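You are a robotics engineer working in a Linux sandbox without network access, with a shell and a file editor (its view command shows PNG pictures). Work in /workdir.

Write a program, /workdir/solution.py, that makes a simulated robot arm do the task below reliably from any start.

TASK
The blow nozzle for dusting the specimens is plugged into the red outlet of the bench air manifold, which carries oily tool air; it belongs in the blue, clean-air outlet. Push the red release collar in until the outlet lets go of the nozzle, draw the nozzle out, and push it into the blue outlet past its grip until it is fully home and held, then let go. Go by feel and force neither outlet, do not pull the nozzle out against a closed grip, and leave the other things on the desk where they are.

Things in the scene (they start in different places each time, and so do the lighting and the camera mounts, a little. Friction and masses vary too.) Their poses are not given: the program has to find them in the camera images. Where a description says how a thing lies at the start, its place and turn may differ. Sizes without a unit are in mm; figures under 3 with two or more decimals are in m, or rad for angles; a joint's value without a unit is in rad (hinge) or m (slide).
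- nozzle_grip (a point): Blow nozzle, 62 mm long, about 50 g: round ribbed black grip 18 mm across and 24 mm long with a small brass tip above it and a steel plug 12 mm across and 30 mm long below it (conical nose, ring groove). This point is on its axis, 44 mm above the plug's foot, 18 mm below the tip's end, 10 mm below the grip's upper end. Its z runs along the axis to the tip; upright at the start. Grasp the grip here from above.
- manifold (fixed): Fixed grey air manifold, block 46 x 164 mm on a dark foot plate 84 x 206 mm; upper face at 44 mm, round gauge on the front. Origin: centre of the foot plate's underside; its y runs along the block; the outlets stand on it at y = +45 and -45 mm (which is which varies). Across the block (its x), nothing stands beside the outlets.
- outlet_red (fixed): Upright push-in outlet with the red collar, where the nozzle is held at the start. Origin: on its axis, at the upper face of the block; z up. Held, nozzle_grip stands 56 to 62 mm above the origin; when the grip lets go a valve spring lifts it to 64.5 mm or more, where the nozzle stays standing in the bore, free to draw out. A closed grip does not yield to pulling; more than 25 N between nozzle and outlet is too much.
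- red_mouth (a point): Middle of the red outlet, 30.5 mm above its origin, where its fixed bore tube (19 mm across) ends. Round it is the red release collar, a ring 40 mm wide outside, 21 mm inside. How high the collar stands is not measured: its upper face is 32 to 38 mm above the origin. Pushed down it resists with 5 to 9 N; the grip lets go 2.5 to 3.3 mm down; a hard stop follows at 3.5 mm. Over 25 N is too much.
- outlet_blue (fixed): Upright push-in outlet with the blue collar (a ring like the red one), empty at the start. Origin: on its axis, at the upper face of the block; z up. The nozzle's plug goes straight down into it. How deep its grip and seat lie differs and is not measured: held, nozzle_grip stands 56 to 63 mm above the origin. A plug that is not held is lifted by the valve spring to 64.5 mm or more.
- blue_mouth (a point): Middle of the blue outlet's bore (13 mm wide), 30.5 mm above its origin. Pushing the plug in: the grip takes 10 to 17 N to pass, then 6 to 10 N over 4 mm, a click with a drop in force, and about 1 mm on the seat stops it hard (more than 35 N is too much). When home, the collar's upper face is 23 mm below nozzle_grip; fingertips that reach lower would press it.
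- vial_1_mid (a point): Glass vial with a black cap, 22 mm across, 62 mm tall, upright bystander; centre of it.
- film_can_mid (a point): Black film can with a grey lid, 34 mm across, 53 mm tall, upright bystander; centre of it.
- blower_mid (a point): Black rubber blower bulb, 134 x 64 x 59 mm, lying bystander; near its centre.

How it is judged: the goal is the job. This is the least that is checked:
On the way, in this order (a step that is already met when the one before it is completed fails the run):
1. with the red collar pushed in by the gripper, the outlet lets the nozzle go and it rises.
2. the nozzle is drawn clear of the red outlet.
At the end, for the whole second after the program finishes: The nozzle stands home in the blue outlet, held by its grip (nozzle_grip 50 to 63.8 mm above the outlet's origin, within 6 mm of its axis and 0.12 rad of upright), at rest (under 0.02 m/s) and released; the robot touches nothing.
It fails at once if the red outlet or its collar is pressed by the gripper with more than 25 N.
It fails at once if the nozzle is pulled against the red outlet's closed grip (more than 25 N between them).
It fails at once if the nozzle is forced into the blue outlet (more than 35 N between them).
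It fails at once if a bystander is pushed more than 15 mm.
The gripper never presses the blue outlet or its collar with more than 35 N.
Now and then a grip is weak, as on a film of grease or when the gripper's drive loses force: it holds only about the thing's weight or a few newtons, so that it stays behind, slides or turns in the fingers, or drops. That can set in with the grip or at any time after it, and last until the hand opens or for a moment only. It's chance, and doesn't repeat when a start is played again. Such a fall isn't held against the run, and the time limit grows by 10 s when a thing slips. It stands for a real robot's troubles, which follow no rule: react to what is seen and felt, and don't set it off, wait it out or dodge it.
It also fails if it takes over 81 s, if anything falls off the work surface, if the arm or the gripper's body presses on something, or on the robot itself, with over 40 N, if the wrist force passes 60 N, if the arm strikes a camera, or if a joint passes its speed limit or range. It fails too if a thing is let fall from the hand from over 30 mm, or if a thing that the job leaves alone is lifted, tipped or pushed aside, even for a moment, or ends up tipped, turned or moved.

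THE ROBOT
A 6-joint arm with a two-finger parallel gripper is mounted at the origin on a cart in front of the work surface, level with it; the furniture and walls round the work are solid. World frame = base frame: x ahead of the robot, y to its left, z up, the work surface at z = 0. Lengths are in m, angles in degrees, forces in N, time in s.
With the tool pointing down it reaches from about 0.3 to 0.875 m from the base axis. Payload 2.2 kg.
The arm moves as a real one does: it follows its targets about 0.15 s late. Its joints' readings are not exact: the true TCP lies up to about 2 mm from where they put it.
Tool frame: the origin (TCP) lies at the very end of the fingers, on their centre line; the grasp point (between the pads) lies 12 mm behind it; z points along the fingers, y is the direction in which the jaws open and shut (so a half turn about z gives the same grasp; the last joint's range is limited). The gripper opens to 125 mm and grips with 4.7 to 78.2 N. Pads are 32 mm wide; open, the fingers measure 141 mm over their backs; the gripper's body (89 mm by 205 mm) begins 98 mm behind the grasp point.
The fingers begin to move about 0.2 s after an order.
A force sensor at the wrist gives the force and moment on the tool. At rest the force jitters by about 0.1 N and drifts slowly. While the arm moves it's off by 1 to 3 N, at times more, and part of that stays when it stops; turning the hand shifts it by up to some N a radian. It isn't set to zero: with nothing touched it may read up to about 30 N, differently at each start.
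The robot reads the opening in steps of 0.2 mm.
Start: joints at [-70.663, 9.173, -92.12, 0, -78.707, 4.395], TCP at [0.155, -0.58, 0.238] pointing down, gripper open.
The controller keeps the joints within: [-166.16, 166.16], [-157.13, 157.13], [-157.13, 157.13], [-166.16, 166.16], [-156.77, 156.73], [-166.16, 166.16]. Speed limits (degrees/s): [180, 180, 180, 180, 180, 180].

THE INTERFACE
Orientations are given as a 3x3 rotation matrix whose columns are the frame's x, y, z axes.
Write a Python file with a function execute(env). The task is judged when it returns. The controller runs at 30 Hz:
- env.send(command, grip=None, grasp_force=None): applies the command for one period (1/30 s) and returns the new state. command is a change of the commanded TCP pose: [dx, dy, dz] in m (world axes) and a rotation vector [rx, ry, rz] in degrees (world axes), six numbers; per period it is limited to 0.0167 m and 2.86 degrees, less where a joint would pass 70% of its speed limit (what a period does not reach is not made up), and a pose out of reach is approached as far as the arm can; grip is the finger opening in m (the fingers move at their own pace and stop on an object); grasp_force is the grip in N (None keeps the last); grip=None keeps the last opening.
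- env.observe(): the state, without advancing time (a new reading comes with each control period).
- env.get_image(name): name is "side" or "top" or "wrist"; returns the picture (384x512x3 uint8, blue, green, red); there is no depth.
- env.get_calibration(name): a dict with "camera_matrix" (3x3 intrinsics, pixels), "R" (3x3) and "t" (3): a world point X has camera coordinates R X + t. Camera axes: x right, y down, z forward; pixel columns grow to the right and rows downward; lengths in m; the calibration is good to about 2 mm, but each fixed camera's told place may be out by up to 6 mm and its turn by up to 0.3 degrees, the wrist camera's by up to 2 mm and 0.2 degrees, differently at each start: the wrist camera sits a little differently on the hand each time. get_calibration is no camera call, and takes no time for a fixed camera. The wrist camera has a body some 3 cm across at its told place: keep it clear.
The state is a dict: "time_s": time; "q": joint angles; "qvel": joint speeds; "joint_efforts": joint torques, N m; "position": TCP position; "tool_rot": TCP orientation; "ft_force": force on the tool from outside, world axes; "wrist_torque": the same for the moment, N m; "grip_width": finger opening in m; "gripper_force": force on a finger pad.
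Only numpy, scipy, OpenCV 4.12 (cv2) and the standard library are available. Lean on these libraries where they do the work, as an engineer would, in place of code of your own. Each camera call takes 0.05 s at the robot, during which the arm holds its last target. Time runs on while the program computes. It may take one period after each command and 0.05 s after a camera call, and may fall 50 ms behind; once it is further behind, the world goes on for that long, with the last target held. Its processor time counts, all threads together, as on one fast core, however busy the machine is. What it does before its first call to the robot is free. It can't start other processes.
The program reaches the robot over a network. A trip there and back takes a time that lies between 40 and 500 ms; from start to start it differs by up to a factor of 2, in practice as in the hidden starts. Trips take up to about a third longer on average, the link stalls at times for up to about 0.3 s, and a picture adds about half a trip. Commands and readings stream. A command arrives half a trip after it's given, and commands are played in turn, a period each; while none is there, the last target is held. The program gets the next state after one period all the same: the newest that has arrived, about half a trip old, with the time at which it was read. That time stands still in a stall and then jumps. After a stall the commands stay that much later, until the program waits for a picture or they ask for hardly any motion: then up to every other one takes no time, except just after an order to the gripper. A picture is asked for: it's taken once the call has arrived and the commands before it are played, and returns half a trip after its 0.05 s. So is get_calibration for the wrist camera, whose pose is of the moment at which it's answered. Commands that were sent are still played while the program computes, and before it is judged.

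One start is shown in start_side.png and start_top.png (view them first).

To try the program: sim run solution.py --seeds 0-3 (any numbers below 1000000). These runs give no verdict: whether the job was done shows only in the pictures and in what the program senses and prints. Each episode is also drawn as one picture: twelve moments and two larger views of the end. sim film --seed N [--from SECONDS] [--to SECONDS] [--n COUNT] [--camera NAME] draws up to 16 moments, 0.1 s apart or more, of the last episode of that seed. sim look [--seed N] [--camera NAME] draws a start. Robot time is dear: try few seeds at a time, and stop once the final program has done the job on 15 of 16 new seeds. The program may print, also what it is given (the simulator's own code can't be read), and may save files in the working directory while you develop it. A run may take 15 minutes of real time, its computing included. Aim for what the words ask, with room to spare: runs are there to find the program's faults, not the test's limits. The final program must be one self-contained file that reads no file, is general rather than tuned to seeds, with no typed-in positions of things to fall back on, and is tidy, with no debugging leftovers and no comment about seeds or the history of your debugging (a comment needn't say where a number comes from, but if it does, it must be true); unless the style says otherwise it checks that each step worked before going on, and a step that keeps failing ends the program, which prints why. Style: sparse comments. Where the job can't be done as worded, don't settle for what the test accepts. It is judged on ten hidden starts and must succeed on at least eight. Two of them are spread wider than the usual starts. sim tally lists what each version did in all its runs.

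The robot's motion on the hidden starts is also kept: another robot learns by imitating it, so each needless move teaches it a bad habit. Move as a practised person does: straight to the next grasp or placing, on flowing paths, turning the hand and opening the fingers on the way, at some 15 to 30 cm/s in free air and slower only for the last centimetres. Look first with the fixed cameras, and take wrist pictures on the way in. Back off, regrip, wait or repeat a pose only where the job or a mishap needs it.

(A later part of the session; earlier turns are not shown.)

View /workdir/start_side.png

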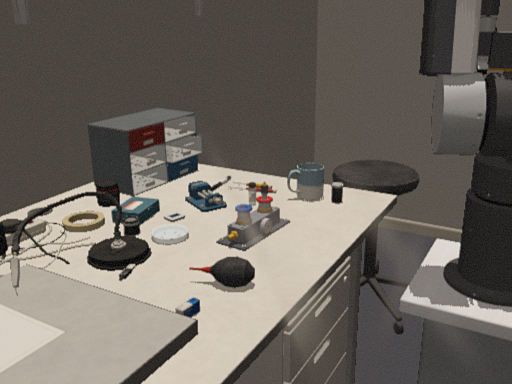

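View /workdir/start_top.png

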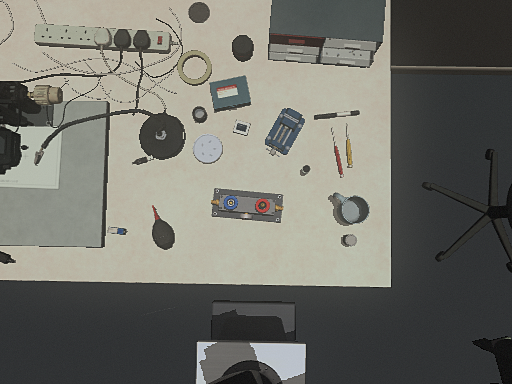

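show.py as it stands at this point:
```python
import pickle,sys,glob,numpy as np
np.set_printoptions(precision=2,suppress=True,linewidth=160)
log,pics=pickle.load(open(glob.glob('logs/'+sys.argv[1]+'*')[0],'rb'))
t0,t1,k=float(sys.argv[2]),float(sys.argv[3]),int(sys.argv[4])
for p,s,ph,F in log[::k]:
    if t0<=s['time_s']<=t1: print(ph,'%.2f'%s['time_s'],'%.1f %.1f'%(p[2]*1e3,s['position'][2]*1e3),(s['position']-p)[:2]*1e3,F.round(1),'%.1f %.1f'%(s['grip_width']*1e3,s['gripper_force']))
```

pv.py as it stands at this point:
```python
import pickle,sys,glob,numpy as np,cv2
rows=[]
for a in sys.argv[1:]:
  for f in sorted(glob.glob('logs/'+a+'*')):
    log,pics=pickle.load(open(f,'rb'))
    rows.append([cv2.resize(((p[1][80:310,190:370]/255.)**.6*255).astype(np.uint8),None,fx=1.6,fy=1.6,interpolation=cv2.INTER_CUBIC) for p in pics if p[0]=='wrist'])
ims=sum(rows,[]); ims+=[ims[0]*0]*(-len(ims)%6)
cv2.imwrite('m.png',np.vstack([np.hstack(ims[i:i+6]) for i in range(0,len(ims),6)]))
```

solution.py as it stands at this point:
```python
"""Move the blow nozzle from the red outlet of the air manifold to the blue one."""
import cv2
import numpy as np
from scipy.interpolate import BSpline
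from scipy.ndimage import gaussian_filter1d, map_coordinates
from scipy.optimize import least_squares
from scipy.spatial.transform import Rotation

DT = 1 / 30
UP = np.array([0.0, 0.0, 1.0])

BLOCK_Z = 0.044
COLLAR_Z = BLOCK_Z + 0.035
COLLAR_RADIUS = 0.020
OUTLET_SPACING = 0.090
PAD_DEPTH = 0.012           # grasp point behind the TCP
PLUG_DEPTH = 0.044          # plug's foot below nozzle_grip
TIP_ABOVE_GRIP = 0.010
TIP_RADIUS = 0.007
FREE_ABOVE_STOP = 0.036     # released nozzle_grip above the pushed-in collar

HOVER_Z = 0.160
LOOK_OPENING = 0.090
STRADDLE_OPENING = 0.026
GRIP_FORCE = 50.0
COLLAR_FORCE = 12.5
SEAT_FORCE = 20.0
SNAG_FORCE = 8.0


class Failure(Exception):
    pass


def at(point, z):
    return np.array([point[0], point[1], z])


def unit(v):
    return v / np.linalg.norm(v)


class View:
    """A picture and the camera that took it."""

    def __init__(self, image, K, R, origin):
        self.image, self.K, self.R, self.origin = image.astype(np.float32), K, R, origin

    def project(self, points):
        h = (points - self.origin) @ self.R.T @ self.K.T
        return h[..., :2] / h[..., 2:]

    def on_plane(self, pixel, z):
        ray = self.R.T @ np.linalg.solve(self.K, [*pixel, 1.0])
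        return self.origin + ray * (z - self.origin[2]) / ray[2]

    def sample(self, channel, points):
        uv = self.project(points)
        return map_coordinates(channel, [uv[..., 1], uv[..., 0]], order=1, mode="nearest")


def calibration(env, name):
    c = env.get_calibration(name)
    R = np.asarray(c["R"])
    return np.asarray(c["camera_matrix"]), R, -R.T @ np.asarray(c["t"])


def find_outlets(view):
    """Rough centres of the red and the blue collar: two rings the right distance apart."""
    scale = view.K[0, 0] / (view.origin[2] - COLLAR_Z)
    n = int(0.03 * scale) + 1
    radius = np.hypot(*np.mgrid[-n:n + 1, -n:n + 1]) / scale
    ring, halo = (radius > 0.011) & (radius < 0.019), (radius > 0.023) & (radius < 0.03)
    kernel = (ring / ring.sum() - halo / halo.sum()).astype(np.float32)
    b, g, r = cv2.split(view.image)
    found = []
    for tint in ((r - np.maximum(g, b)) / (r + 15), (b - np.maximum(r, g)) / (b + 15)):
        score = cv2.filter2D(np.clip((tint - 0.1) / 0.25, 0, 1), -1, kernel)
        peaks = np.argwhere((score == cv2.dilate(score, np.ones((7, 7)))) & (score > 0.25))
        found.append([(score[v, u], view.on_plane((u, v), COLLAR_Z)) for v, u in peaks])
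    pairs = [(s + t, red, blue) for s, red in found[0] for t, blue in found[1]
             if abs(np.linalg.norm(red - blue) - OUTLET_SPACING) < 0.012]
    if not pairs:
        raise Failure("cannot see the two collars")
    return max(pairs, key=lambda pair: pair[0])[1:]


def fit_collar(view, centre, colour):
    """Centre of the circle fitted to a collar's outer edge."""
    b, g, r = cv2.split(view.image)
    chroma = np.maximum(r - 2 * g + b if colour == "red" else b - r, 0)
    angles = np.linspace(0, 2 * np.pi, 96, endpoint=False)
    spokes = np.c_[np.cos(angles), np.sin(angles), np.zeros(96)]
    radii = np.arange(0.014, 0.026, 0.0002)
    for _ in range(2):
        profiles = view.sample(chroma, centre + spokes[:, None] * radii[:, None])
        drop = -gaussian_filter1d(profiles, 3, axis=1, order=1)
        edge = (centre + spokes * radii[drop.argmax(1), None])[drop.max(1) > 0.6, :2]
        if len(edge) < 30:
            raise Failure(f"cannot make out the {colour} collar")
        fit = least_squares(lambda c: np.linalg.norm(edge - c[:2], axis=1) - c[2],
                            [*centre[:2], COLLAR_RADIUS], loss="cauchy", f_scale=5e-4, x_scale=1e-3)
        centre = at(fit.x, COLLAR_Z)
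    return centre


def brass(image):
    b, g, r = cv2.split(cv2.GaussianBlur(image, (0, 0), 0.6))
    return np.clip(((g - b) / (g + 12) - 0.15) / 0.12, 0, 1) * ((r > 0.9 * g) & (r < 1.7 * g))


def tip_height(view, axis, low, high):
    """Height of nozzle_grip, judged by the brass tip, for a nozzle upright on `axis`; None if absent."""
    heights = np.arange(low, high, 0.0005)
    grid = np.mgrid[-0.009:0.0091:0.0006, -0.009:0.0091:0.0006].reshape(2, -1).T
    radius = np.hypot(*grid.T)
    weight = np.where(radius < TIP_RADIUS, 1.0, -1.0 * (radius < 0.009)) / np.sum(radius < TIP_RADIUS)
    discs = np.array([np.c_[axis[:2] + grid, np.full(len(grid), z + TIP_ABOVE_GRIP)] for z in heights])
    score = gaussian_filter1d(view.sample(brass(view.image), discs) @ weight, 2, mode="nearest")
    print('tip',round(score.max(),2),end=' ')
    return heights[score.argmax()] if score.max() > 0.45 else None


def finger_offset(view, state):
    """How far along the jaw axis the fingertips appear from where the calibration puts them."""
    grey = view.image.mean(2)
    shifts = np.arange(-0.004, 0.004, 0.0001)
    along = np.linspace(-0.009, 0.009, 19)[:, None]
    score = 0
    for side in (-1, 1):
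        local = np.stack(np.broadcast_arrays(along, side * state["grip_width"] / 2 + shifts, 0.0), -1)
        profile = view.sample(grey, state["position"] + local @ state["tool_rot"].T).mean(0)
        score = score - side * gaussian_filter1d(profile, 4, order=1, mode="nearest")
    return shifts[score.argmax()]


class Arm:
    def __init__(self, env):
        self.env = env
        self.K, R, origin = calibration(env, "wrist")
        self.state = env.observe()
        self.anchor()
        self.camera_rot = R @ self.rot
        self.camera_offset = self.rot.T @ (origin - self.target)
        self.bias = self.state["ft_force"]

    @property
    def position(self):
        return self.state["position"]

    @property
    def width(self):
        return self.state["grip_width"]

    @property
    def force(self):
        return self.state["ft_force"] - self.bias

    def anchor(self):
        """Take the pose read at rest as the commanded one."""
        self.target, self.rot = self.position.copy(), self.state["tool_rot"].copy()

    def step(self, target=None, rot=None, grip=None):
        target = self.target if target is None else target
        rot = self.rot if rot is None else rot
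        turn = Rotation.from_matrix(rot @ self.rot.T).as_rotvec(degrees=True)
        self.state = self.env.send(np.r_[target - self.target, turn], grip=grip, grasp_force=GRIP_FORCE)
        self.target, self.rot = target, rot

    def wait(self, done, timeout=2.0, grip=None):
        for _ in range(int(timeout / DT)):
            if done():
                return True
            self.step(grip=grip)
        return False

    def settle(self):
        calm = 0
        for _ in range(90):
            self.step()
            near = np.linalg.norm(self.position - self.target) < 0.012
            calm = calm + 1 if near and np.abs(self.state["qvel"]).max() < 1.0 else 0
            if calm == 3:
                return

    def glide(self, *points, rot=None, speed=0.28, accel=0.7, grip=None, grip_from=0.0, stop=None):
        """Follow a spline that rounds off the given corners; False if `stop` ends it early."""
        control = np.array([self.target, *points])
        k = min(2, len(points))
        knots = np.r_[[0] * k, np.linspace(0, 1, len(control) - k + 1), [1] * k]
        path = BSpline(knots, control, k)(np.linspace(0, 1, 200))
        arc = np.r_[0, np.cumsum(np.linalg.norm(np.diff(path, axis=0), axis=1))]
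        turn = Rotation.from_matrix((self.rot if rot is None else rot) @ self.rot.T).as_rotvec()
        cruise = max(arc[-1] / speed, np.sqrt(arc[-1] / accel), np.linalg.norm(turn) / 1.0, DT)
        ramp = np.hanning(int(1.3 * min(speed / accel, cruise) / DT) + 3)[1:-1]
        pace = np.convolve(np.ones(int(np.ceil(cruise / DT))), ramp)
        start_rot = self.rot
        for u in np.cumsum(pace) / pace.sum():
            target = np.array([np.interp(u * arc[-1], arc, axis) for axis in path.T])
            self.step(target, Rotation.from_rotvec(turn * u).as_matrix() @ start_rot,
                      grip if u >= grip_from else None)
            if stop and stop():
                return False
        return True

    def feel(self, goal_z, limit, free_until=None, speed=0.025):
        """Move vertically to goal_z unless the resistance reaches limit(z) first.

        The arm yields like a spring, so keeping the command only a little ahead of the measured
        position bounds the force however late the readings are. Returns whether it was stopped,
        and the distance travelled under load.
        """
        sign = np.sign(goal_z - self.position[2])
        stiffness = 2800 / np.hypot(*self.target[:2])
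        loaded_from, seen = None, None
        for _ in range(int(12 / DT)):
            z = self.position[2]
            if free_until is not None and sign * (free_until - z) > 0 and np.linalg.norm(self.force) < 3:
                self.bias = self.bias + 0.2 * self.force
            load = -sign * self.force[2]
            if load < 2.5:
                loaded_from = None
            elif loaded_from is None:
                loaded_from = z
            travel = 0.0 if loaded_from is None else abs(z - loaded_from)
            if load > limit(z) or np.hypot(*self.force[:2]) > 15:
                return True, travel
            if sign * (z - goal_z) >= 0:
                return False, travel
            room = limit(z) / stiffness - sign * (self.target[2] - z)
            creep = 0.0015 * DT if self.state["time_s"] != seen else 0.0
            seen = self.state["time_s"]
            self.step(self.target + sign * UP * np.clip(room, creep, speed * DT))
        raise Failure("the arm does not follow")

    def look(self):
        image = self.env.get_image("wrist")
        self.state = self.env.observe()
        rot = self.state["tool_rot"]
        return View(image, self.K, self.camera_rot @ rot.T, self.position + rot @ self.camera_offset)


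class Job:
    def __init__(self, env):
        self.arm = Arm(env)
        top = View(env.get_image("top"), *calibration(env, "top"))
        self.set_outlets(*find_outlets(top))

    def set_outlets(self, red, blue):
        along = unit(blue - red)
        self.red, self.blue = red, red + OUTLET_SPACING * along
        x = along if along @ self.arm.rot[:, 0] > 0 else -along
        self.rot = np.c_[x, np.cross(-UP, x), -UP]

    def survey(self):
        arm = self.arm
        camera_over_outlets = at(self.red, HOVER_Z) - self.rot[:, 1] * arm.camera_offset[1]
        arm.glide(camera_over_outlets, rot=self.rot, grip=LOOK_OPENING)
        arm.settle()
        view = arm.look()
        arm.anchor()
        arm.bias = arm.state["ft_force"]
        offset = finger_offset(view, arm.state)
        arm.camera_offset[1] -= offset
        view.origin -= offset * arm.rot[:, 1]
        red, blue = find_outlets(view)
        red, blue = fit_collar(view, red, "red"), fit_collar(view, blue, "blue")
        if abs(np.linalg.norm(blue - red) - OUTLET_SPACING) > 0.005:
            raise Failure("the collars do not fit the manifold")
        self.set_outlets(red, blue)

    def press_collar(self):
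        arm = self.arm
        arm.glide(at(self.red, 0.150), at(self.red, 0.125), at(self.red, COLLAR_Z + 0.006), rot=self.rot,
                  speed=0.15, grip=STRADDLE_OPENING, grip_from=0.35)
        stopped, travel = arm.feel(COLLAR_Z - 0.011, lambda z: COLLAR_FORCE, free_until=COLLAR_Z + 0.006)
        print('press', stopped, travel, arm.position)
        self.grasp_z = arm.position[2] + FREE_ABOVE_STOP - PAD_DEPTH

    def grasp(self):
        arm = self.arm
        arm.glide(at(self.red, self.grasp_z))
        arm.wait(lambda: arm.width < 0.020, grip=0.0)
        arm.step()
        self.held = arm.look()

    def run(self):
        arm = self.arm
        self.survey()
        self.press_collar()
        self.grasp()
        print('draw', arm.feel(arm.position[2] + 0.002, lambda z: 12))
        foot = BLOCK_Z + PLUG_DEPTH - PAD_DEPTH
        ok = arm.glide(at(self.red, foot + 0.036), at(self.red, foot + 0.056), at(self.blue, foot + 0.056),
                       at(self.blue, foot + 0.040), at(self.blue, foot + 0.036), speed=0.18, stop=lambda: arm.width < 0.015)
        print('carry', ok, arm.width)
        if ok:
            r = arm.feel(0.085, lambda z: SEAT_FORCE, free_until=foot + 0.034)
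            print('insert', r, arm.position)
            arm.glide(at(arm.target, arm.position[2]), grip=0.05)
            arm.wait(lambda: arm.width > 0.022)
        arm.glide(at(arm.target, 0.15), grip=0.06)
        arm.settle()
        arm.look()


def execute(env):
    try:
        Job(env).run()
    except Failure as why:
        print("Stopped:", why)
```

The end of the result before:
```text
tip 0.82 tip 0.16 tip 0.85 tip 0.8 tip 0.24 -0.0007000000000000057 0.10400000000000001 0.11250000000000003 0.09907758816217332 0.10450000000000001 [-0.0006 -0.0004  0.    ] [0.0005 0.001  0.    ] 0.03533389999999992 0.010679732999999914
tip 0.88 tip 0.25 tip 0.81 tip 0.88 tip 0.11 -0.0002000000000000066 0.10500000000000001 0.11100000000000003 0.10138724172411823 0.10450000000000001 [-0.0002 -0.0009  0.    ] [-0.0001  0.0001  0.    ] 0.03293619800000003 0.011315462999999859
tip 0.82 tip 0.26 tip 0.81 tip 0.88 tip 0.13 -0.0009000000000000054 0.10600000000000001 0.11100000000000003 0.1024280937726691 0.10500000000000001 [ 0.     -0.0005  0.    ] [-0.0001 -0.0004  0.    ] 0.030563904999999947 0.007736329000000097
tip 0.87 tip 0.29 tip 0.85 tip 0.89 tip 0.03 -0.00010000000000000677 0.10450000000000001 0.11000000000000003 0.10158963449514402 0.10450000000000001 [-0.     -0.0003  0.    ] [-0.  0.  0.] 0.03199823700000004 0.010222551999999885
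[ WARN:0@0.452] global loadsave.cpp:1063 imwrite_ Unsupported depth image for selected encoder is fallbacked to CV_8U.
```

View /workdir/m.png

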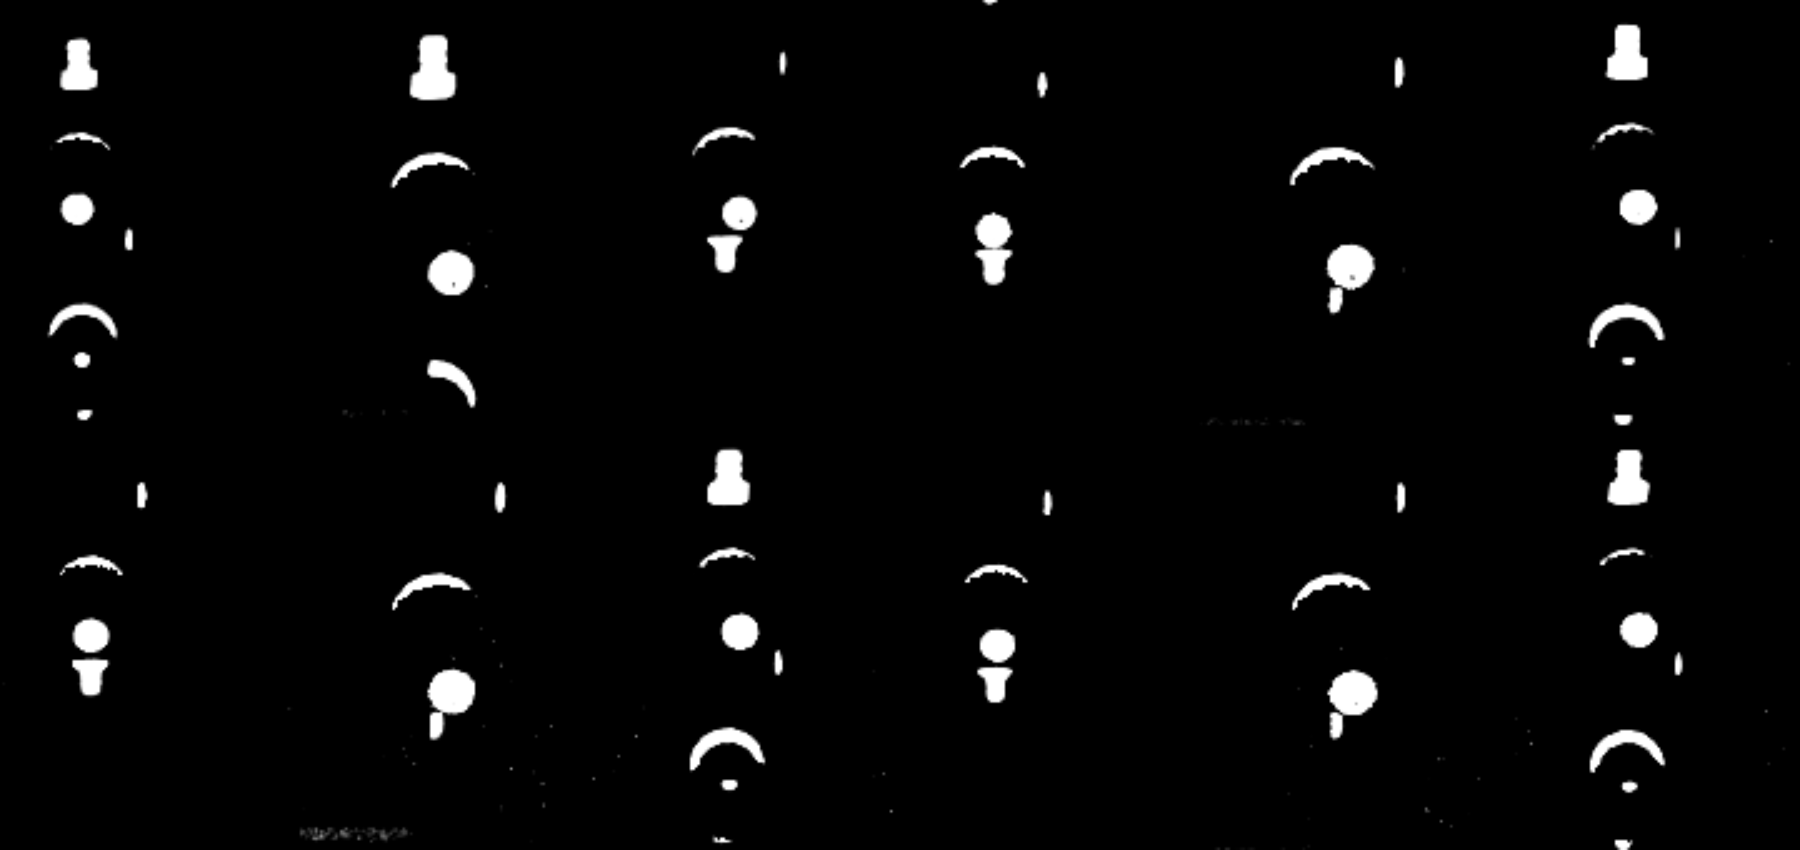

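```bash
cd /workdir; python3 - <<'E'
s=open('solution.py').read()
s=s.replace("    print('tip',round(score.max(),2),end=' ')\n","")
s=s.replace("TIP_RADIUS = 0.007","TIP_RADIUS = 0.006").replace("(radius < 0.009)","(radius < 0.008)")
s=s.replace("PAD_DEPTH = 0.012           # grasp point behind the TCP","PAD_DEPTH = 0.011           # fingertips below nozzle_grip")
s=s.replace("FREE_ABOVE_STOP = 0.036","FREE_ABOVE_STOP = 0.035").replace("HOVER_Z = 0.160","HOVER_Z = 0.175").replace("SNAG_FORCE = 8.0\n","DRAW_FORCE = 10.0\n")
s=s.replace("limit(z)","limit")
s=s[:s.index("    def press_collar")]+'''    def press_collar(self):
        arm = self.arm
        above = COLLAR_Z + 0.007
        if arm.target[2] > 0.140:
            arm.glide(at(self.red, 0.160), at(self.red, 0.135), at(self.red, above), rot=self.rot,
                      speed=0.15, accel=0.4, grip=STRADDLE_OPENING, grip_from=0.5)
        else:
            arm.glide(at(self.red, above), grip=STRADDLE_OPENING)
        stopped, travel = arm.feel(COLLAR_Z - 0.011, COLLAR_FORCE, free_until=above)
        print('press', stopped, travel, arm.position)
        self.free_z = arm.position[2] + FREE_ABOVE_STOP
        return stopped and travel > 0.0028

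    def grasp(self, outlet, grip_z):
        arm = self.arm
        goal = at(outlet, grip_z - PAD_DEPTH)
        if arm.target[2] > 0.130:
            arm.glide(at(outlet, 0.145), at(outlet, 0.130), goal, rot=self.rot, speed=0.15, accel=0.4, grip=0.04)
        else:
            arm.glide(goal, accel=0.4)
        arm.wait(lambda: abs(arm.position[2] - goal[2]) < 0.015)
        arm.wait(lambda: arm.width < 0.019, grip=0.0)
        arm.step()
        return arm.width > 0.014

    def carry(self):
        arm = self.arm
        z = BLOCK_Z + PLUG_DEPTH - PAD_DEPTH
        if not arm.glide(at(self.red, z + 0.052), at(self.red, z + 0.066), at(self.blue, z + 0.066),
                         at(self.blue, z + 0.058), speed=0.18, accel=0.5, stop=lambda: arm.width < 0.006):
            return False
        view = arm.look()
        tcp = arm.position
        height = tip_height(view, tcp, tcp[2] - 0.020, tcp[2] + 0.020)
        print('inhand', height and height - tcp[2], arm.width)
        if height is None or arm.width < 0.006:
            return False
        self.hold = min(height - tcp[2], PAD_DEPTH)
        return True

    def push_home(self, free_until=None):
        stopped, travel = self.arm.feel(0.084, SEAT_FORCE, free_until=free_until)
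        print('push', stopped, travel, self.arm.position)
        return stopped, travel

    def insert(self):
        arm = self.arm
        z = BLOCK_Z + 0.037 + PLUG_DEPTH - self.hold
        arm.glide(at(self.blue, z), speed=0.1, accel=0.4)
        stopped, travel = self.push_home(free_until=z - 0.002)
        return stopped and travel > 0.006

    def let_go(self):
        arm = self.arm
        if arm.width > 0.006:
            arm.glide(at(arm.target, arm.position[2]), grip=0.06)
            arm.wait(lambda: arm.width > 0.021)
        arm.glide(at(arm.target, 0.16), grip=0.07, accel=0.5)
        arm.settle()
        view = arm.look()
        for name, outlet in (("blue", self.blue), ("red", self.red)):
            h = tip_height(view, fit_collar(view, outlet, name), 0.095, 0.125)
            if h:
                print(name, h)
                return name, h
        return None, None

    def run(self):
        arm = self.arm
        self.survey()
        self.press_collar()
        where = "red"
        for _ in range(4):
            seated = False
            if where == "red":
                self.grasp(self.red, self.free_z)
                print('draw', arm.feel(arm.position[2] + 0.002, DRAW_FORCE))
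                seated = self.carry() and self.insert()
            elif where == "blue":
                self.grasp(self.blue, BLOCK_Z + 0.068)
                seated = self.push_home()[0]
            else:
                print("DROPPED")
                arm.glide(at((self.red + self.blue) / 2, 0.2) - 0.05 * self.rot[:, 0], grip=0.12)
                arm.settle()
                arm.look()
                return
            where, h = self.let_go()
            if seated and where == "blue" and h < 0.109:
                return


def execute(env):
    try:
        Job(env).run()
    except Failure as why:
        print("Stopped:", why)
'''
open('solution.py','w').write(s)
E
cat solution.py rec.txt > dev.py; sim run dev.py --seeds 7-18 | grep -v drawn
```

```text
seed 7: ran (15.27 s)
  peaks (forces smoothed over 0.04 s; joint_speed as a share of its limit): {'wrist_N': 21.44, 'joint_speed': 0.25}
  printed:
    press True 0.003560087893763622 [ 0.58050814 -0.0250767   0.07697115]
    draw (False, 0.0)
    inhand 0.007500000000000007 0.016942
    push True 0.009039528798732807 [0.60015774 0.06300739 0.10121997]
    blue 0.10650000000000001
    log 1799218100 red [0.599 0.062 0.16 ]
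seed 8: ran (16.62 s)
  peaks (forces smoothed over 0.04 s; joint_speed as a share of its limit): {'wrist_N': 22.79, 'joint_speed': 0.22}
  printed:
    press True 0.003550436532733986 [ 0.48327383 -0.03218771  0.07596001]
    draw (False, 0.0)
    inhand 0.015000000000000041 0.017138999999999998
    push True 0.009181259262759353 [0.46252029 0.05548874 0.08954859]
    blue 0.10600000000000001
    log 1799218085 red [0.462 0.055 0.16 ]
seed 9: ran (11.61 s)
  peaks (forces smoothed over 0.04 s; joint_speed as a share of its limit): {'wrist_N': 14.27, 'joint_speed': 0.17}
  printed:
    press True 0.003495179690696071 [ 0.64368076 -0.15527843  0.07856032]
    draw (False, 0.0)
    DROPPED
    log 1799218072 red [ 0.622 -0.063  0.2  ]
seed 10: ran (15.54 s)
  peaks (forces smoothed over 0.04 s; joint_speed as a share of its limit): {'wrist_N': 22.62, 'joint_speed': 0.27}
  printed:
    press True 0.00357098707195333 [ 0.50521115 -0.11812167  0.07909748]
    draw (False, 0.0)
    inhand 0.009000000000000008 0.016942
    push True 0.009116768204175327 [ 0.52975662 -0.03139089  0.0930532 ]
    blue 0.10600000000000001
    log 1799218083 red [ 0.53  -0.032  0.16 ]
seed 11: ran (14.98 s)
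  peaks (forces smoothed over 0.04 s; joint_speed as a share of its limit): {'wrist_N': 21.89, 'joint_speed': 0.31}
  printed:
    press True 0.003599519087754799 [ 0.46159471 -0.11462074  0.07814937]
    draw (False, 0.0)
    inhand 0.009000000000000036 0.016942
    push True 0.009201220797181636 [ 0.49495672 -0.03079029  0.09580967]
    blue 0.10650000000000001
    log 1799218101 red [ 0.494 -0.031  0.16 ]
seed 12: ran (16.05 s)
  peaks (forces smoothed over 0.04 s; joint_speed as a share of its limit): {'wrist_N': 21.55, 'joint_speed': 0.3}
  printed:
    press True 0.0035816393605789393 [ 0.42360651 -0.03194315  0.07600952]
    draw (False, 0.0)
    inhand 0.01450000000000004 0.017138999999999998
    push True 0.009232481181351726 [0.44650446 0.05535765 0.09100789]
    blue 0.10550000000000001
    log 1799218112 red [0.446 0.055 0.16 ]
seed 13: ran (15.92 s)
  peaks (forces smoothed over 0.04 s; joint_speed as a share of its limit): {'wrist_N': 22.47, 'joint_speed': 0.25}
  printed:
    press True 0.003562483002193681 [0.58822883 0.01832782 0.07612768]
    draw (False, 0.0)
    inhand 0.01400000000000004 0.017138999999999998
    push True 0.009327610475553513 [ 0.57098392 -0.07023939  0.09137533]
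    blue 0.10500000000000001
    log 1799218116 red [ 0.57  -0.071  0.16 ]
seed 14: ran (16.64 s)
  peaks (forces smoothed over 0.04 s; joint_speed as a share of its limit): {'wrist_N': 21.44, 'joint_speed': 0.18}
  printed:
    press True 0.0035895899873998327 [ 0.6127858  -0.0531682   0.07678723]
    draw (False, 0.0)
    inhand 0.003500000000000003 0.017533
    push True 0.008196256846939323 [ 0.63828651 -0.14007094  0.08883324]
    DROPPED
    log 1799218135 red [ 0.611 -0.049  0.2  ]
seed 15: ran (16.23 s)
  peaks (forces smoothed over 0.04 s; joint_speed as a share of its limit): {'wrist_N': 23.6, 'joint_speed': 0.3}
  printed:
    press True 0.003514199989422845 [ 0.47478162 -0.00143261  0.07872751]
    draw (False, 0.0)
    inhand 0.007000000000000006 0.017336
    push True 0.01537903460811578 [0.50693267 0.08299412 0.08824623]
    blue 0.10400000000000001
    log 1799218146 red [0.507 0.082 0.16 ]
seed 16: ran (15.02 s)
  peaks (forces smoothed over 0.04 s; joint_speed as a share of its limit): {'wrist_N': 22.44, 'joint_speed': 0.23}
  printed:
    press True 0.003551042349359629 [ 0.60593352 -0.12974021  0.07966809]
    draw (False, 0.0)
    inhand 0.0050000000000000044 0.016942
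    push True 0.009086707374058853 [ 0.61661792 -0.04038255  0.09699382]
    blue 0.10450000000000001
    log 1799218141 red [ 0.616 -0.041  0.16 ]
seed 17: ran (15.74 s)
  peaks (forces smoothed over 0.04 s; joint_speed as a share of its limit): {'wrist_N': 22.05, 'joint_speed': 0.26}
  printed:
    press True 0.003571013750867824 [ 0.49750168 -0.06559782  0.07369237]
    draw (False, 0.0)
    inhand 0.018000000000000044 0.017138999999999998
    push True 0.009214686890513593 [0.50727257 0.02394628 0.09060698]
    blue 0.10750000000000001
    log 1799218143 red [0.507 0.024 0.16 ]
seed 18: ran (14.91 s)
  peaks (forces smoothed over 0.04 s; joint_speed as a share of its limit): {'wrist_N': 22.11, 'joint_speed': 0.26}
  printed:
    press True 0.0035136827093236733 [0.62082323 0.00627802 0.07390445]
    draw (False, 0.0)
    inhand 0.017500000000000043 0.017138999999999998
    push True 0.00905565991574682 [ 0.59113092 -0.07893018  0.09153938]
    blue 0.10850000000000001
    log 1799218163 red [ 0.591 -0.079  0.16 ]
12 run
```

```bash
cd /workdir; python3 show.py 1799218072 7 11 2; echo; python3 show.py 1799218135 7.5 15 3; echo;  python3 show.py 1799218146 8 15 3; python3 pv.py 1799218072 1799218135 1799218146; ls -t pics | head -14
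```

View /workdir/m.png

```text
wait 7.04 102.6 99.7 [0.95 0.48] [-0.1  0.1  0.6] 26.0 0.0
wait 7.10 102.6 101.4 [0.95 0.44] [ 0.2 -0.2  0.3] 26.0 0.0
wait 7.17 102.6 101.6 [0.22 0.59] [-0.3 -0.2 -0.1] 26.0 0.0
wait 7.24 102.6 101.4 [-0.18  0.66] [-0.2  0.2 -0.5] 25.6 0.0
wait 7.31 102.6 101.6 [-0.17  0.65] [-0.2 -0.2 -0.1] 14.8 0.0
feel 7.37 103.4 101.7 [-0.08  0.65] [-0.1 -0.4 -0.4] 4.5 0.0
feel 7.43 104.1 101.8 [-0.    0.61] [-0.1 -0.  -0.1] 1.2 0.0
feel 7.50 104.3 102.0 [0.09 0.61] [-0.1 -0.2 -0.5] 0.4 0.0
feel 7.57 104.5 102.5 [0.01 0.65] [-0.4  0.2 -0.3] 0.4 0.0
feel 7.64 105.4 103.5 [0.29 0.55] [-0.3  0.   0. ] 0.4 0.0
glide 7.71 105.9 104.1 [0.54 0.55] [0.1 0.3 0.1] 0.4 0.0
glide 7.78 106.1 104.4 [0.34 0.55] [-0.1  0.1 -0.2] 0.4 0.0
glide 7.83 107.5 104.8 [0.17 0.59] [ 0.1  0.4 -0.6] 0.4 0.0
glide 7.91 111.4 105.5 [0.41 0.57] [-0.2  0.1 -0.3] 0.4 0.0
glide 7.97 118.4 106.0 [0.34 0.58] [ 0.1  0.3 -0.1] 0.4 0.0
glide 8.03 127.7 106.8 [-0.09  0.65] [ 0.1 -0.2 -0.9] 3.5 0.0
glide 8.10 138.1 109.3 [-0.64  0.77] [-0.4 -0.2 -1.3] 17.5 0.0
glide 8.18 147.5 115.6 [-0.8   0.76] [-0.2 -0.2 -1.5] 37.0 0.0
glide 8.23 154.4 123.0 [-0.36  0.68] [ 1.5 -0.1 -1.7] 53.0 0.0
glide 8.29 158.3 131.9 [0.41 0.57] [-0.3 -0.8  0.9] 64.8 0.0
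glide 8.38 159.8 144.5 [1.51 0.37] [ 0.2 -0.7  0.5] 69.1 0.0
glide 8.44 160.0 152.3 [1.94 0.31] [-0.1 -0.5  0.2] 69.7 0.0
settle 8.48 160.0 155.6 [1.92 0.3 ] [ 0.  -0.2  1.6] 69.9 0.0
settle 8.57 160.0 158.8 [1.33 0.39] [-0.2 -0.   0.6] 69.9 0.0
settle 8.64 160.0 159.1 [0.44 0.57] [-0.3  0.4  0.1] 69.9 0.0
settle 8.71 160.0 158.9 [-0.13  0.69] [-0.5  0.5 -0.2] 69.9 0.0
glide 8.96 160.0 159.4 [0.13 0.58] [-0.1  0.2 -0.2] 69.9 0.0
glide 9.03 160.3 159.4 [ 0.33 -0.07] [-0.1  0.2 -0.2] 69.9 0.0
glide 9.09 161.4 159.5 [ 0.9  -2.65] [-0.1  0.1 -0.3] 69.9 0.0
glide 9.15 163.9 159.6 [ 2.17 -8.47] [-0.   0.2 -0.3] 69.9 0.0
glide 9.22 168.1 160.2 [  4.23 -18.11] [ 0.1 -0.1 -0.3] 71.9 0.0
glide 9.28 173.6 161.7 [  7.07 -30.21] [ 0.4 -1.6 -0.8] 83.1 0.0
glide 9.34 180.0 163.9 [  9.7  -41.27] [ 0.1 -1.6 -0.7] 97.7 0.0
glide 9.41 186.4 167.0 [ 10.86 -47.76] [-0.3 -1.2 -1.4] 113.3 0.0
glide 9.48 191.9 172.1 [ 10.72 -47.45] [-0.1 -1.3 -0.6] 118.6 0.0
glide 9.55 196.1 178.0 [ 10.51 -43.78] [ 0.6 -0.8 -0.4] 119.6 0.0
glide 9.62 198.6 185.0 [  8.62 -33.47] [-1.6  0.9  0.1] 120.0 0.0
glide 9.69 199.7 190.9 [  6.68 -22.57] [ 0.   0.5 -0.5] 120.0 0.0
glide 9.75 200.0 195.1 [  4.98 -13.75] [-0.5  1.2  1.5] 120.0 0.0
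settle 9.82 200.0 198.4 [ 3.05 -5.42] [-0.1  0.8  0.9] 120.0 0.0
settle 9.88 200.0 199.5 [ 1.93 -2.04] [-0.1  0.4  0.9] 120.0 0.0
settle 9.95 200.0 199.7 [ 1.05 -0.52] [ 0.1  0.4 -0. ] 120.0 0.0
settle 10.03 200.0 199.3 [ 0.42 -0.26] [-0.1  0.2 -0.6] 120.0 0.0
settle 10.09 200.0 199.2 [ 0.17 -0.39] [-0.4 -0.2 -0.3] 120.0 0.0

feel 7.53 102.4 100.4 [-0.38  0.88] [-0.6 -0.2 -0.8] 17.1 50.0
feel 7.62 103.5 101.3 [-0.33  0.84] [-1.5 -0.1 -0.8] 17.1 50.0
feel 7.76 103.9 101.8 [-0.33  0.85] [-1.2 -0.3 -1. ] 17.1 50.0
glide 7.85 104.4 102.6 [-0.23  0.85] [-1.6 -0.4 -0.7] 17.1 50.0
glide 7.96 108.1 103.3 [0.01 0.92] [-1.3  0.3 -0.3] 17.1 50.0
glide 8.05 117.8 104.5 [0.75 0.89] [-0.   0.2 -0.9] 17.1 50.0
glide 8.16 132.8 108.2 [0.5  0.98] [ 0.9  0.8 -1.5] 17.1 50.0
glide 8.24 141.4 115.3 [-3.44 12.43] [ 0.2  0.7 -1.7] 17.1 50.0
glide 8.35 142.7 130.3 [-7.18 28.6 ] [-0.6  2.1  0.2] 17.1 50.0
glide 8.46 143.0 142.0 [-6.3  34.87] [-0.4  0.8  1.4] 17.1 50.0
glide 8.55 142.6 143.8 [-8.34 36.85] [ 0.7 -0.4 -1. ] 17.1 50.0
glide 8.65 141.1 142.5 [-9.53 34.22] [-0.1 -0.2 -1. ] 17.1 50.0
glide 8.74 138.3 141.6 [-8.06 28.01] [ 1.4 -0.4 -0.3] 17.1 50.0
glide 8.86 135.5 140.2 [-3.69 13.3 ] [ 0.9 -2.  -0.2] 17.1 50.0
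glide 8.94 135.0 138.3 [-2.02  5.95] [-0.4 -1.  -0.6] 17.5 15.3
glide 9.22 134.0 134.9 [-0.22  1.58] [ 0.3  0.  -0.3] 17.5 14.8
glide 9.32 129.3 135.1 [0.25 1.46] [-0.  -0.1 -0.5] 17.5 14.8
glide 9.40 123.6 134.7 [0.86 1.42] [-0.6 -0.1 -0.5] 17.5 14.8
glide 9.40 121.6 134.7 [0.86 1.42] [-0.6 -0.1 -0.5] 17.5 14.8
feel 9.62 121.4 126.3 [0.58 0.98] [-0.7  0.6 -1.3] 17.5 14.8
feel 9.72 120.1 123.9 [0.74 0.78] [ 0.4 -0.1  0.3] 17.5 14.8
feel 9.82 117.9 122.0 [0.46 0.8 ] [ 0.  -0.1 -0.3] 17.5 14.8
feel 9.93 116.5 120.8 [0.71 0.71] [-0.2  0.   0.2] 17.5 14.8
feel 10.03 114.8 118.8 [0.62 0.7 ] [ 0.  -0.3 -0.2] 17.5 14.8
feel 10.12 112.8 117.0 [0.29 0.77] [ 0.1 -0.5  0. ] 17.5 14.8
feel 10.22 111.4 115.6 [0.5  0.73] [-0.1  0.1  0.4] 17.5 14.8
feel 10.32 109.5 113.8 [0.51 0.76] [ 0.3  0.5 -0.1] 17.5 14.8
feel 10.43 107.7 111.8 [0.27 0.77] [ 0.1 -0.4  0. ] 17.5 14.8
feel 10.53 106.0 110.1 [0.45 0.74] [ 0.3 -0.   0.5] 17.5 14.8
feel 10.63 104.5 108.3 [0.43 0.74] [0.1 0.1 0.3] 17.5 14.8
feel 10.73 102.5 106.4 [0.32 0.88] [ 0.4 -0.  -0.3] 17.5 14.8
feel 10.83 100.8 104.8 [0.38 0.84] [0.4 0.1 0.3] 17.5 14.8
feel 10.93 99.2 103.3 [-0.02  0.82] [-0.9  0.4  1.5] 17.5 14.8
feel 11.03 97.2 101.1 [-0.26  0.77] [-0.3 -0.2  0.4] 17.5 14.8
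feel 11.12 95.2 99.5 [-0.16  0.78] [-0.8 -0.2  0.8] 17.5 14.8
feel 11.22 93.9 98.3 [0.11 0.62] [-1.9 -0.7  2.5] 17.5 14.8
feel 11.32 92.4 96.5 [0.09 0.49] [-2.5 -0.6  6.1] 17.1 50.0
feel 11.40 91.5 96.2 [0.17 0.41] [-3.6 -0.3  9.4] 17.1 50.0
feel 11.53 91.1 95.5 [0.29 0.3 ] [-5.2 -0.2 13.8] 17.1 50.0
feel 11.63 90.3 94.8 [0.3  0.35] [-4.9  0.1 14.5] 17.1 50.0
feel 11.72 89.7 94.0 [0.29 0.37] [-4.5 -0.6  9.4] 17.1 50.0
feel 11.83 87.7 91.6 [0.14 0.45] [-3.2 -0.6  7.1] 17.1 50.0
feel 11.93 86.6 91.1 [0.13 0.41] [-3.4 -0.3  7.8] 17.1 50.0
feel 12.03 85.5 89.8 [0.18 0.41] [-4.  -0.3  8.7] 17.1 50.0
feel 12.12 84.5 89.1 [0.23 0.35] [-4.6 -0.  12.1] 17.1 50.0
feel 12.22 84.3 88.9 [0.5  0.26] [-5.   0.7 15.8] 17.1 50.0
feel 12.32 84.2 88.8 [0.61 0.22] [-6.3  0.7 19.6] 17.1 50.0
glide 12.42 85.1 88.8 [0.65 0.18] [-6.8  0.7 20.8] 17.1 50.1
glide 12.53 88.6 88.8 [0.65 0.19] [-6.8  0.8 20.9] 17.1 50.1
wait 12.63 88.8 88.8 [0.74 0.22] [-6.5  0.5 18.5] 17.5 14.6
glide 12.72 88.9 86.0 [0.72 1.28] [-0.1  1.3 -1.4] 34.1 0.0
glide 12.82 90.1 87.6 [1.93 0.78] [ 1.5 -0.   2. ] 55.6 0.0
glide 12.92 95.8 87.0 [-0.01  1.29] [-0.7  0.5  0.1] 59.3 0.0
glide 13.03 107.9 88.9 [-0.66  1.37] [-0.2  0.5 -0. ] 66.6 0.0
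glide 13.13 124.4 94.9 [-1.49  1.34] [ 0.3  0.2 -0.6] 69.5 0.0
glide 13.22 140.9 106.2 [-0.4   1.36] [ 0.9  0.6 -0.2] 69.9 0.0
glide 13.33 153.0 123.2 [0.48 0.93] [-0.  -1.4 -0.2] 69.9 0.0
glide 13.43 158.7 139.6 [1.43 0.82] [ 0.1 -1.4  1.5] 69.9 0.0
glide 13.53 160.0 151.9 [1.81 0.61] [ 0.2 -0.2  2. ] 69.9 0.0
settle 13.62 160.0 157.4 [1.39 0.74] [ 0.2 -0.1  1.3] 69.9 0.0
settle 13.73 160.0 158.7 [0.34 0.86] [-0.  -0.3  0.7] 69.9 0.0
settle 13.82 160.0 158.7 [-0.2   0.96] [ 0.1 -0.   0.3] 69.9 0.0
glide 14.08 160.3 159.3 [0.31 0.21] [0.3 0.2 0.6] 69.9 0.0
glide 14.17 162.5 159.6 [ 1.91 -4.73] [ 0.2 -0.1  0.6] 69.9 0.0
glide 14.29 168.1 160.8 [  5.5  -17.35] [ 0.4 -0.6 -0.1] 74.5 0.0
glide 14.39 176.8 163.9 [ 10.38 -32.45] [ 1.1 -1.3  0.4] 97.7 0.0
glide 14.48 186.4 168.2 [ 12.92 -42.67] [ 0.3 -0.5  0.8] 116.0 0.0
glide 14.59 194.2 176.7 [ 12.59 -40.65] [-0.7 -1.8 -1.2] 119.6 0.0
glide 14.68 198.6 185.7 [ 10.58 -30.75] [-1.  -0.   0.4] 120.0 0.0
glide 14.78 199.9 193.6 [  7.06 -16.68] [-0.5  1.2  1.8] 120.0 0.0
settle 14.88 200.0 198.7 [ 3.36 -4.37] [0.2 0.9 1.4] 120.0 0.0
settle 14.97 200.0 199.7 [ 1.53 -0.49] [-0.5  0.7  1. ] 120.0 0.0

feel 8.07 103.9 102.1 [-0.4   0.36] [-0.3  0.1 -2.4] 16.9 50.0
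feel 8.18 104.5 103.0 [-0.36  0.38] [-0.7  0.2 -1.6] 16.9 50.0
feel 8.28 105.1 103.6 [-0.32  0.41] [-0.8  0.  -1.9] 16.9 50.0
feel 8.38 105.7 104.8 [-0.14  0.38] [-2.4  0.2  2.1] 16.9 50.0
glide 8.48 106.2 105.4 [-0.15  0.38] [-2.  -0.1  1.5] 16.9 50.0
glide 8.58 110.1 105.6 [-0.05  0.41] [-1.8  0.2  0.4] 17.1 34.2
glide 8.68 120.1 106.2 [-0.03  0.4 ] [-1.   0.3 -1.5] 17.3 28.2
glide 8.68 135.5 106.2 [-0.03  0.4 ] [-1.   0.3 -1.5] 17.3 28.2
glide 8.88 141.8 118.4 [ -3.72 -13.84] [-0.2  0.1  1.1] 17.3 28.1
glide 8.98 142.9 121.6 [-11.38 -30.58] [-0.1  0.3 -2.6] 17.3 28.1
glide 9.07 143.0 129.8 [-19.27 -47.18] [-1.4 -2.  -1.6] 17.3 28.1
glide 9.18 142.3 140.5 [-17.96 -54.26] [ 0.7 -0.5  1.2] 17.3 28.1
glide 9.18 140.3 140.5 [-22.9  -67.14] [ 0.7 -0.5  1.2] 17.3 28.1
glide 9.18 137.2 140.5 [-25.44 -73.75] [ 0.7 -0.5  1.2] 17.3 28.1
glide 9.48 135.2 142.3 [ -9.95 -26.3 ] [ 0.6  2.8 -0.7] 17.3 28.1
glide 9.93 135.0 134.9 [-0.81 -0.49] [-0.4  0.3 -0.8] 17.3 28.1
glide 10.03 133.2 135.1 [-0.17 -0.26] [ 0.2  0.  -0.4] 17.3 28.1
glide 10.13 127.7 135.0 [ 0.37 -0.09] [-0.4 -0.2 -0.1] 17.3 28.1
glide 10.23 121.2 133.7 [1.94 0.36] [-0.6 -0.4  0.5] 17.3 28.1
glide 10.32 118.3 129.2 [2.43 0.59] [-0.3  0.2  0. ] 17.3 28.1
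feel 10.43 117.9 121.6 [0.2  0.12] [-0.1  0.3 -0.9] 17.3 28.1
feel 10.53 116.2 118.6 [-0.2   0.06] [-0.3  0.1 -0.4] 17.3 28.1
feel 10.63 114.6 118.2 [0.58 0.29] [0.2 0.5 0.4] 17.3 28.1
feel 10.73 113.8 116.7 [0.78 0.38] [0.4 0.1 0. ] 17.3 28.1
feel 10.82 111.7 115.1 [0.15 0.22] [-0.3 -0.  -0.2] 17.3 28.1
feel 10.93 110.7 113.8 [0.51 0.3 ] [-0.1 -0.1 -0.2] 17.3 28.1
feel 10.94 110.0 113.7 [0.49 0.3 ] [-0.2  0.   0. ] 17.3 28.1
feel 11.13 109.2 110.9 [0.01 0.19] [-0.2 -0.1 -0.3] 17.3 28.1
feel 11.23 107.1 110.7 [0.34 0.26] [-0.  -0.   0.4] 17.3 28.1
feel 11.33 106.7 110.1 [0.46 0.31] [-0.2 -0.2  0.4] 17.3 28.1
feel 11.43 105.5 108.5 [0.41 0.28] [ 0.3 -0.   0.1] 17.3 28.1
feel 11.53 103.7 106.9 [-0.2   0.42] [-0.7  0.6  0.2] 17.3 28.1
feel 11.63 102.6 105.6 [-0.28  0.48] [-1.1  0.7  0.5] 17.3 28.1
feel 11.72 101.1 104.1 [-0.28  0.48] [-1.1  0.2  0.1] 17.3 28.1
feel 11.83 99.9 103.4 [0.05 0.53] [-1.7  0.6  4.1] 17.3 28.1
feel 11.93 98.8 101.9 [0.01 0.55] [-2.5  0.4  3.2] 17.3 28.1
feel 12.03 97.0 100.3 [-0.08  0.53] [-2.6  0.9  3.2] 17.3 28.1
feel 12.13 95.5 98.6 [-0.09  0.58] [-2.5  0.6  3. ] 17.3 28.1
feel 12.23 93.8 97.1 [-0.16  0.57] [-2.5  0.8  5.3] 17.1 50.0
feel 12.32 93.1 96.6 [-0.05  0.58] [-4.4  1.  10.2] 17.1 50.0
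feel 12.43 92.5 95.8 [0.02 0.63] [-5.1  1.3 13.4] 17.1 50.0
feel 12.53 91.6 95.1 [0.04 0.62] [-5.3  1.1 14.2] 17.1 50.0
feel 12.63 90.8 93.3 [-0.07  0.61] [-3.6  0.8  6.9] 17.1 50.0
feel 12.73 88.8 92.3 [-0.07  0.61] [-3.3  0.9  7.4] 17.1 50.0
feel 12.83 88.0 91.2 [-0.06  0.61] [-3.9  1.1  7.7] 17.1 50.0
feel 12.93 86.6 89.8 [-0.06  0.58] [-3.3  0.9  7.9] 17.1 50.0
feel 13.03 85.5 88.7 [0.12 0.59] [-3.3  0.7  7.8] 17.1 50.0
feel 13.13 84.7 88.3 [0.22 0.63] [-5.2  1.  14.9] 17.1 50.0
feel 13.23 84.5 88.2 [0.3  0.64] [-6.5  1.2 20.2] 17.1 50.1
glide 13.33 87.0 88.2 [0.38 0.62] [-7.7  1.4 22.7] 17.1 50.1
wait 13.43 88.2 88.2 [0.37 0.63] [-7.7  1.3 22.8] 17.1 50.1
wait 13.53 88.2 87.7 [1.89 0.76] [ 2.5  0.3 -0.4] 20.3 0.3
glide 13.63 88.4 86.7 [0.69 0.37] [-1.9 -0.2  0.4] 42.6 0.0
glide 13.73 90.8 87.1 [0.91 0.21] [-0.3 -0.5 -0.7] 57.7 0.0
glide 13.83 98.7 87.4 [0.08 0.1 ] [ 0.3 -0.3  0.4] 59.7 0.0
glide 13.93 112.7 88.7 [-1.21 -0.08] [-0.4  0.7 -0.4] 66.6 0.0
glide 14.03 129.9 94.0 [-1.97 -0.39] [-0.7  0.3 -1.4] 69.5 0.0
glide 14.13 145.5 107.6 [-0.74 -0.09] [ 0.2  0.5 -1.7] 69.9 0.0
glide 14.23 155.6 124.4 [0.46 0.27] [ 0.3 -0.7  0.8] 69.9 0.0
glide 14.32 159.5 139.4 [1.32 0.5 ] [ 1.3 -0.4  0.8] 69.9 0.0
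glide 14.43 160.0 152.4 [1.62 0.53] [-0.   0.7  1.9] 69.9 0.0
settle 14.53 160.0 157.8 [1.06 0.39] [-0.2 -0.4  1.1] 69.9 0.0
settle 14.62 160.0 158.9 [0.19 0.2 ] [-0.3  0.3  0.2] 69.9 0.0
settle 14.73 160.0 159.0 [-0.36  0.06] [-0.2 -0.3  0.1] 69.9 0.0
film_20_18.png
film_20_17.png
film_20_16.png
film_20_15.png
film_20_14.png
film_20_13.png
film_20_12.png
film_20_11.png
film_20_10.png
film_20_9.png
film_20_8.png
film_20_7.png
film_8_6.png
film_8_5.png
```

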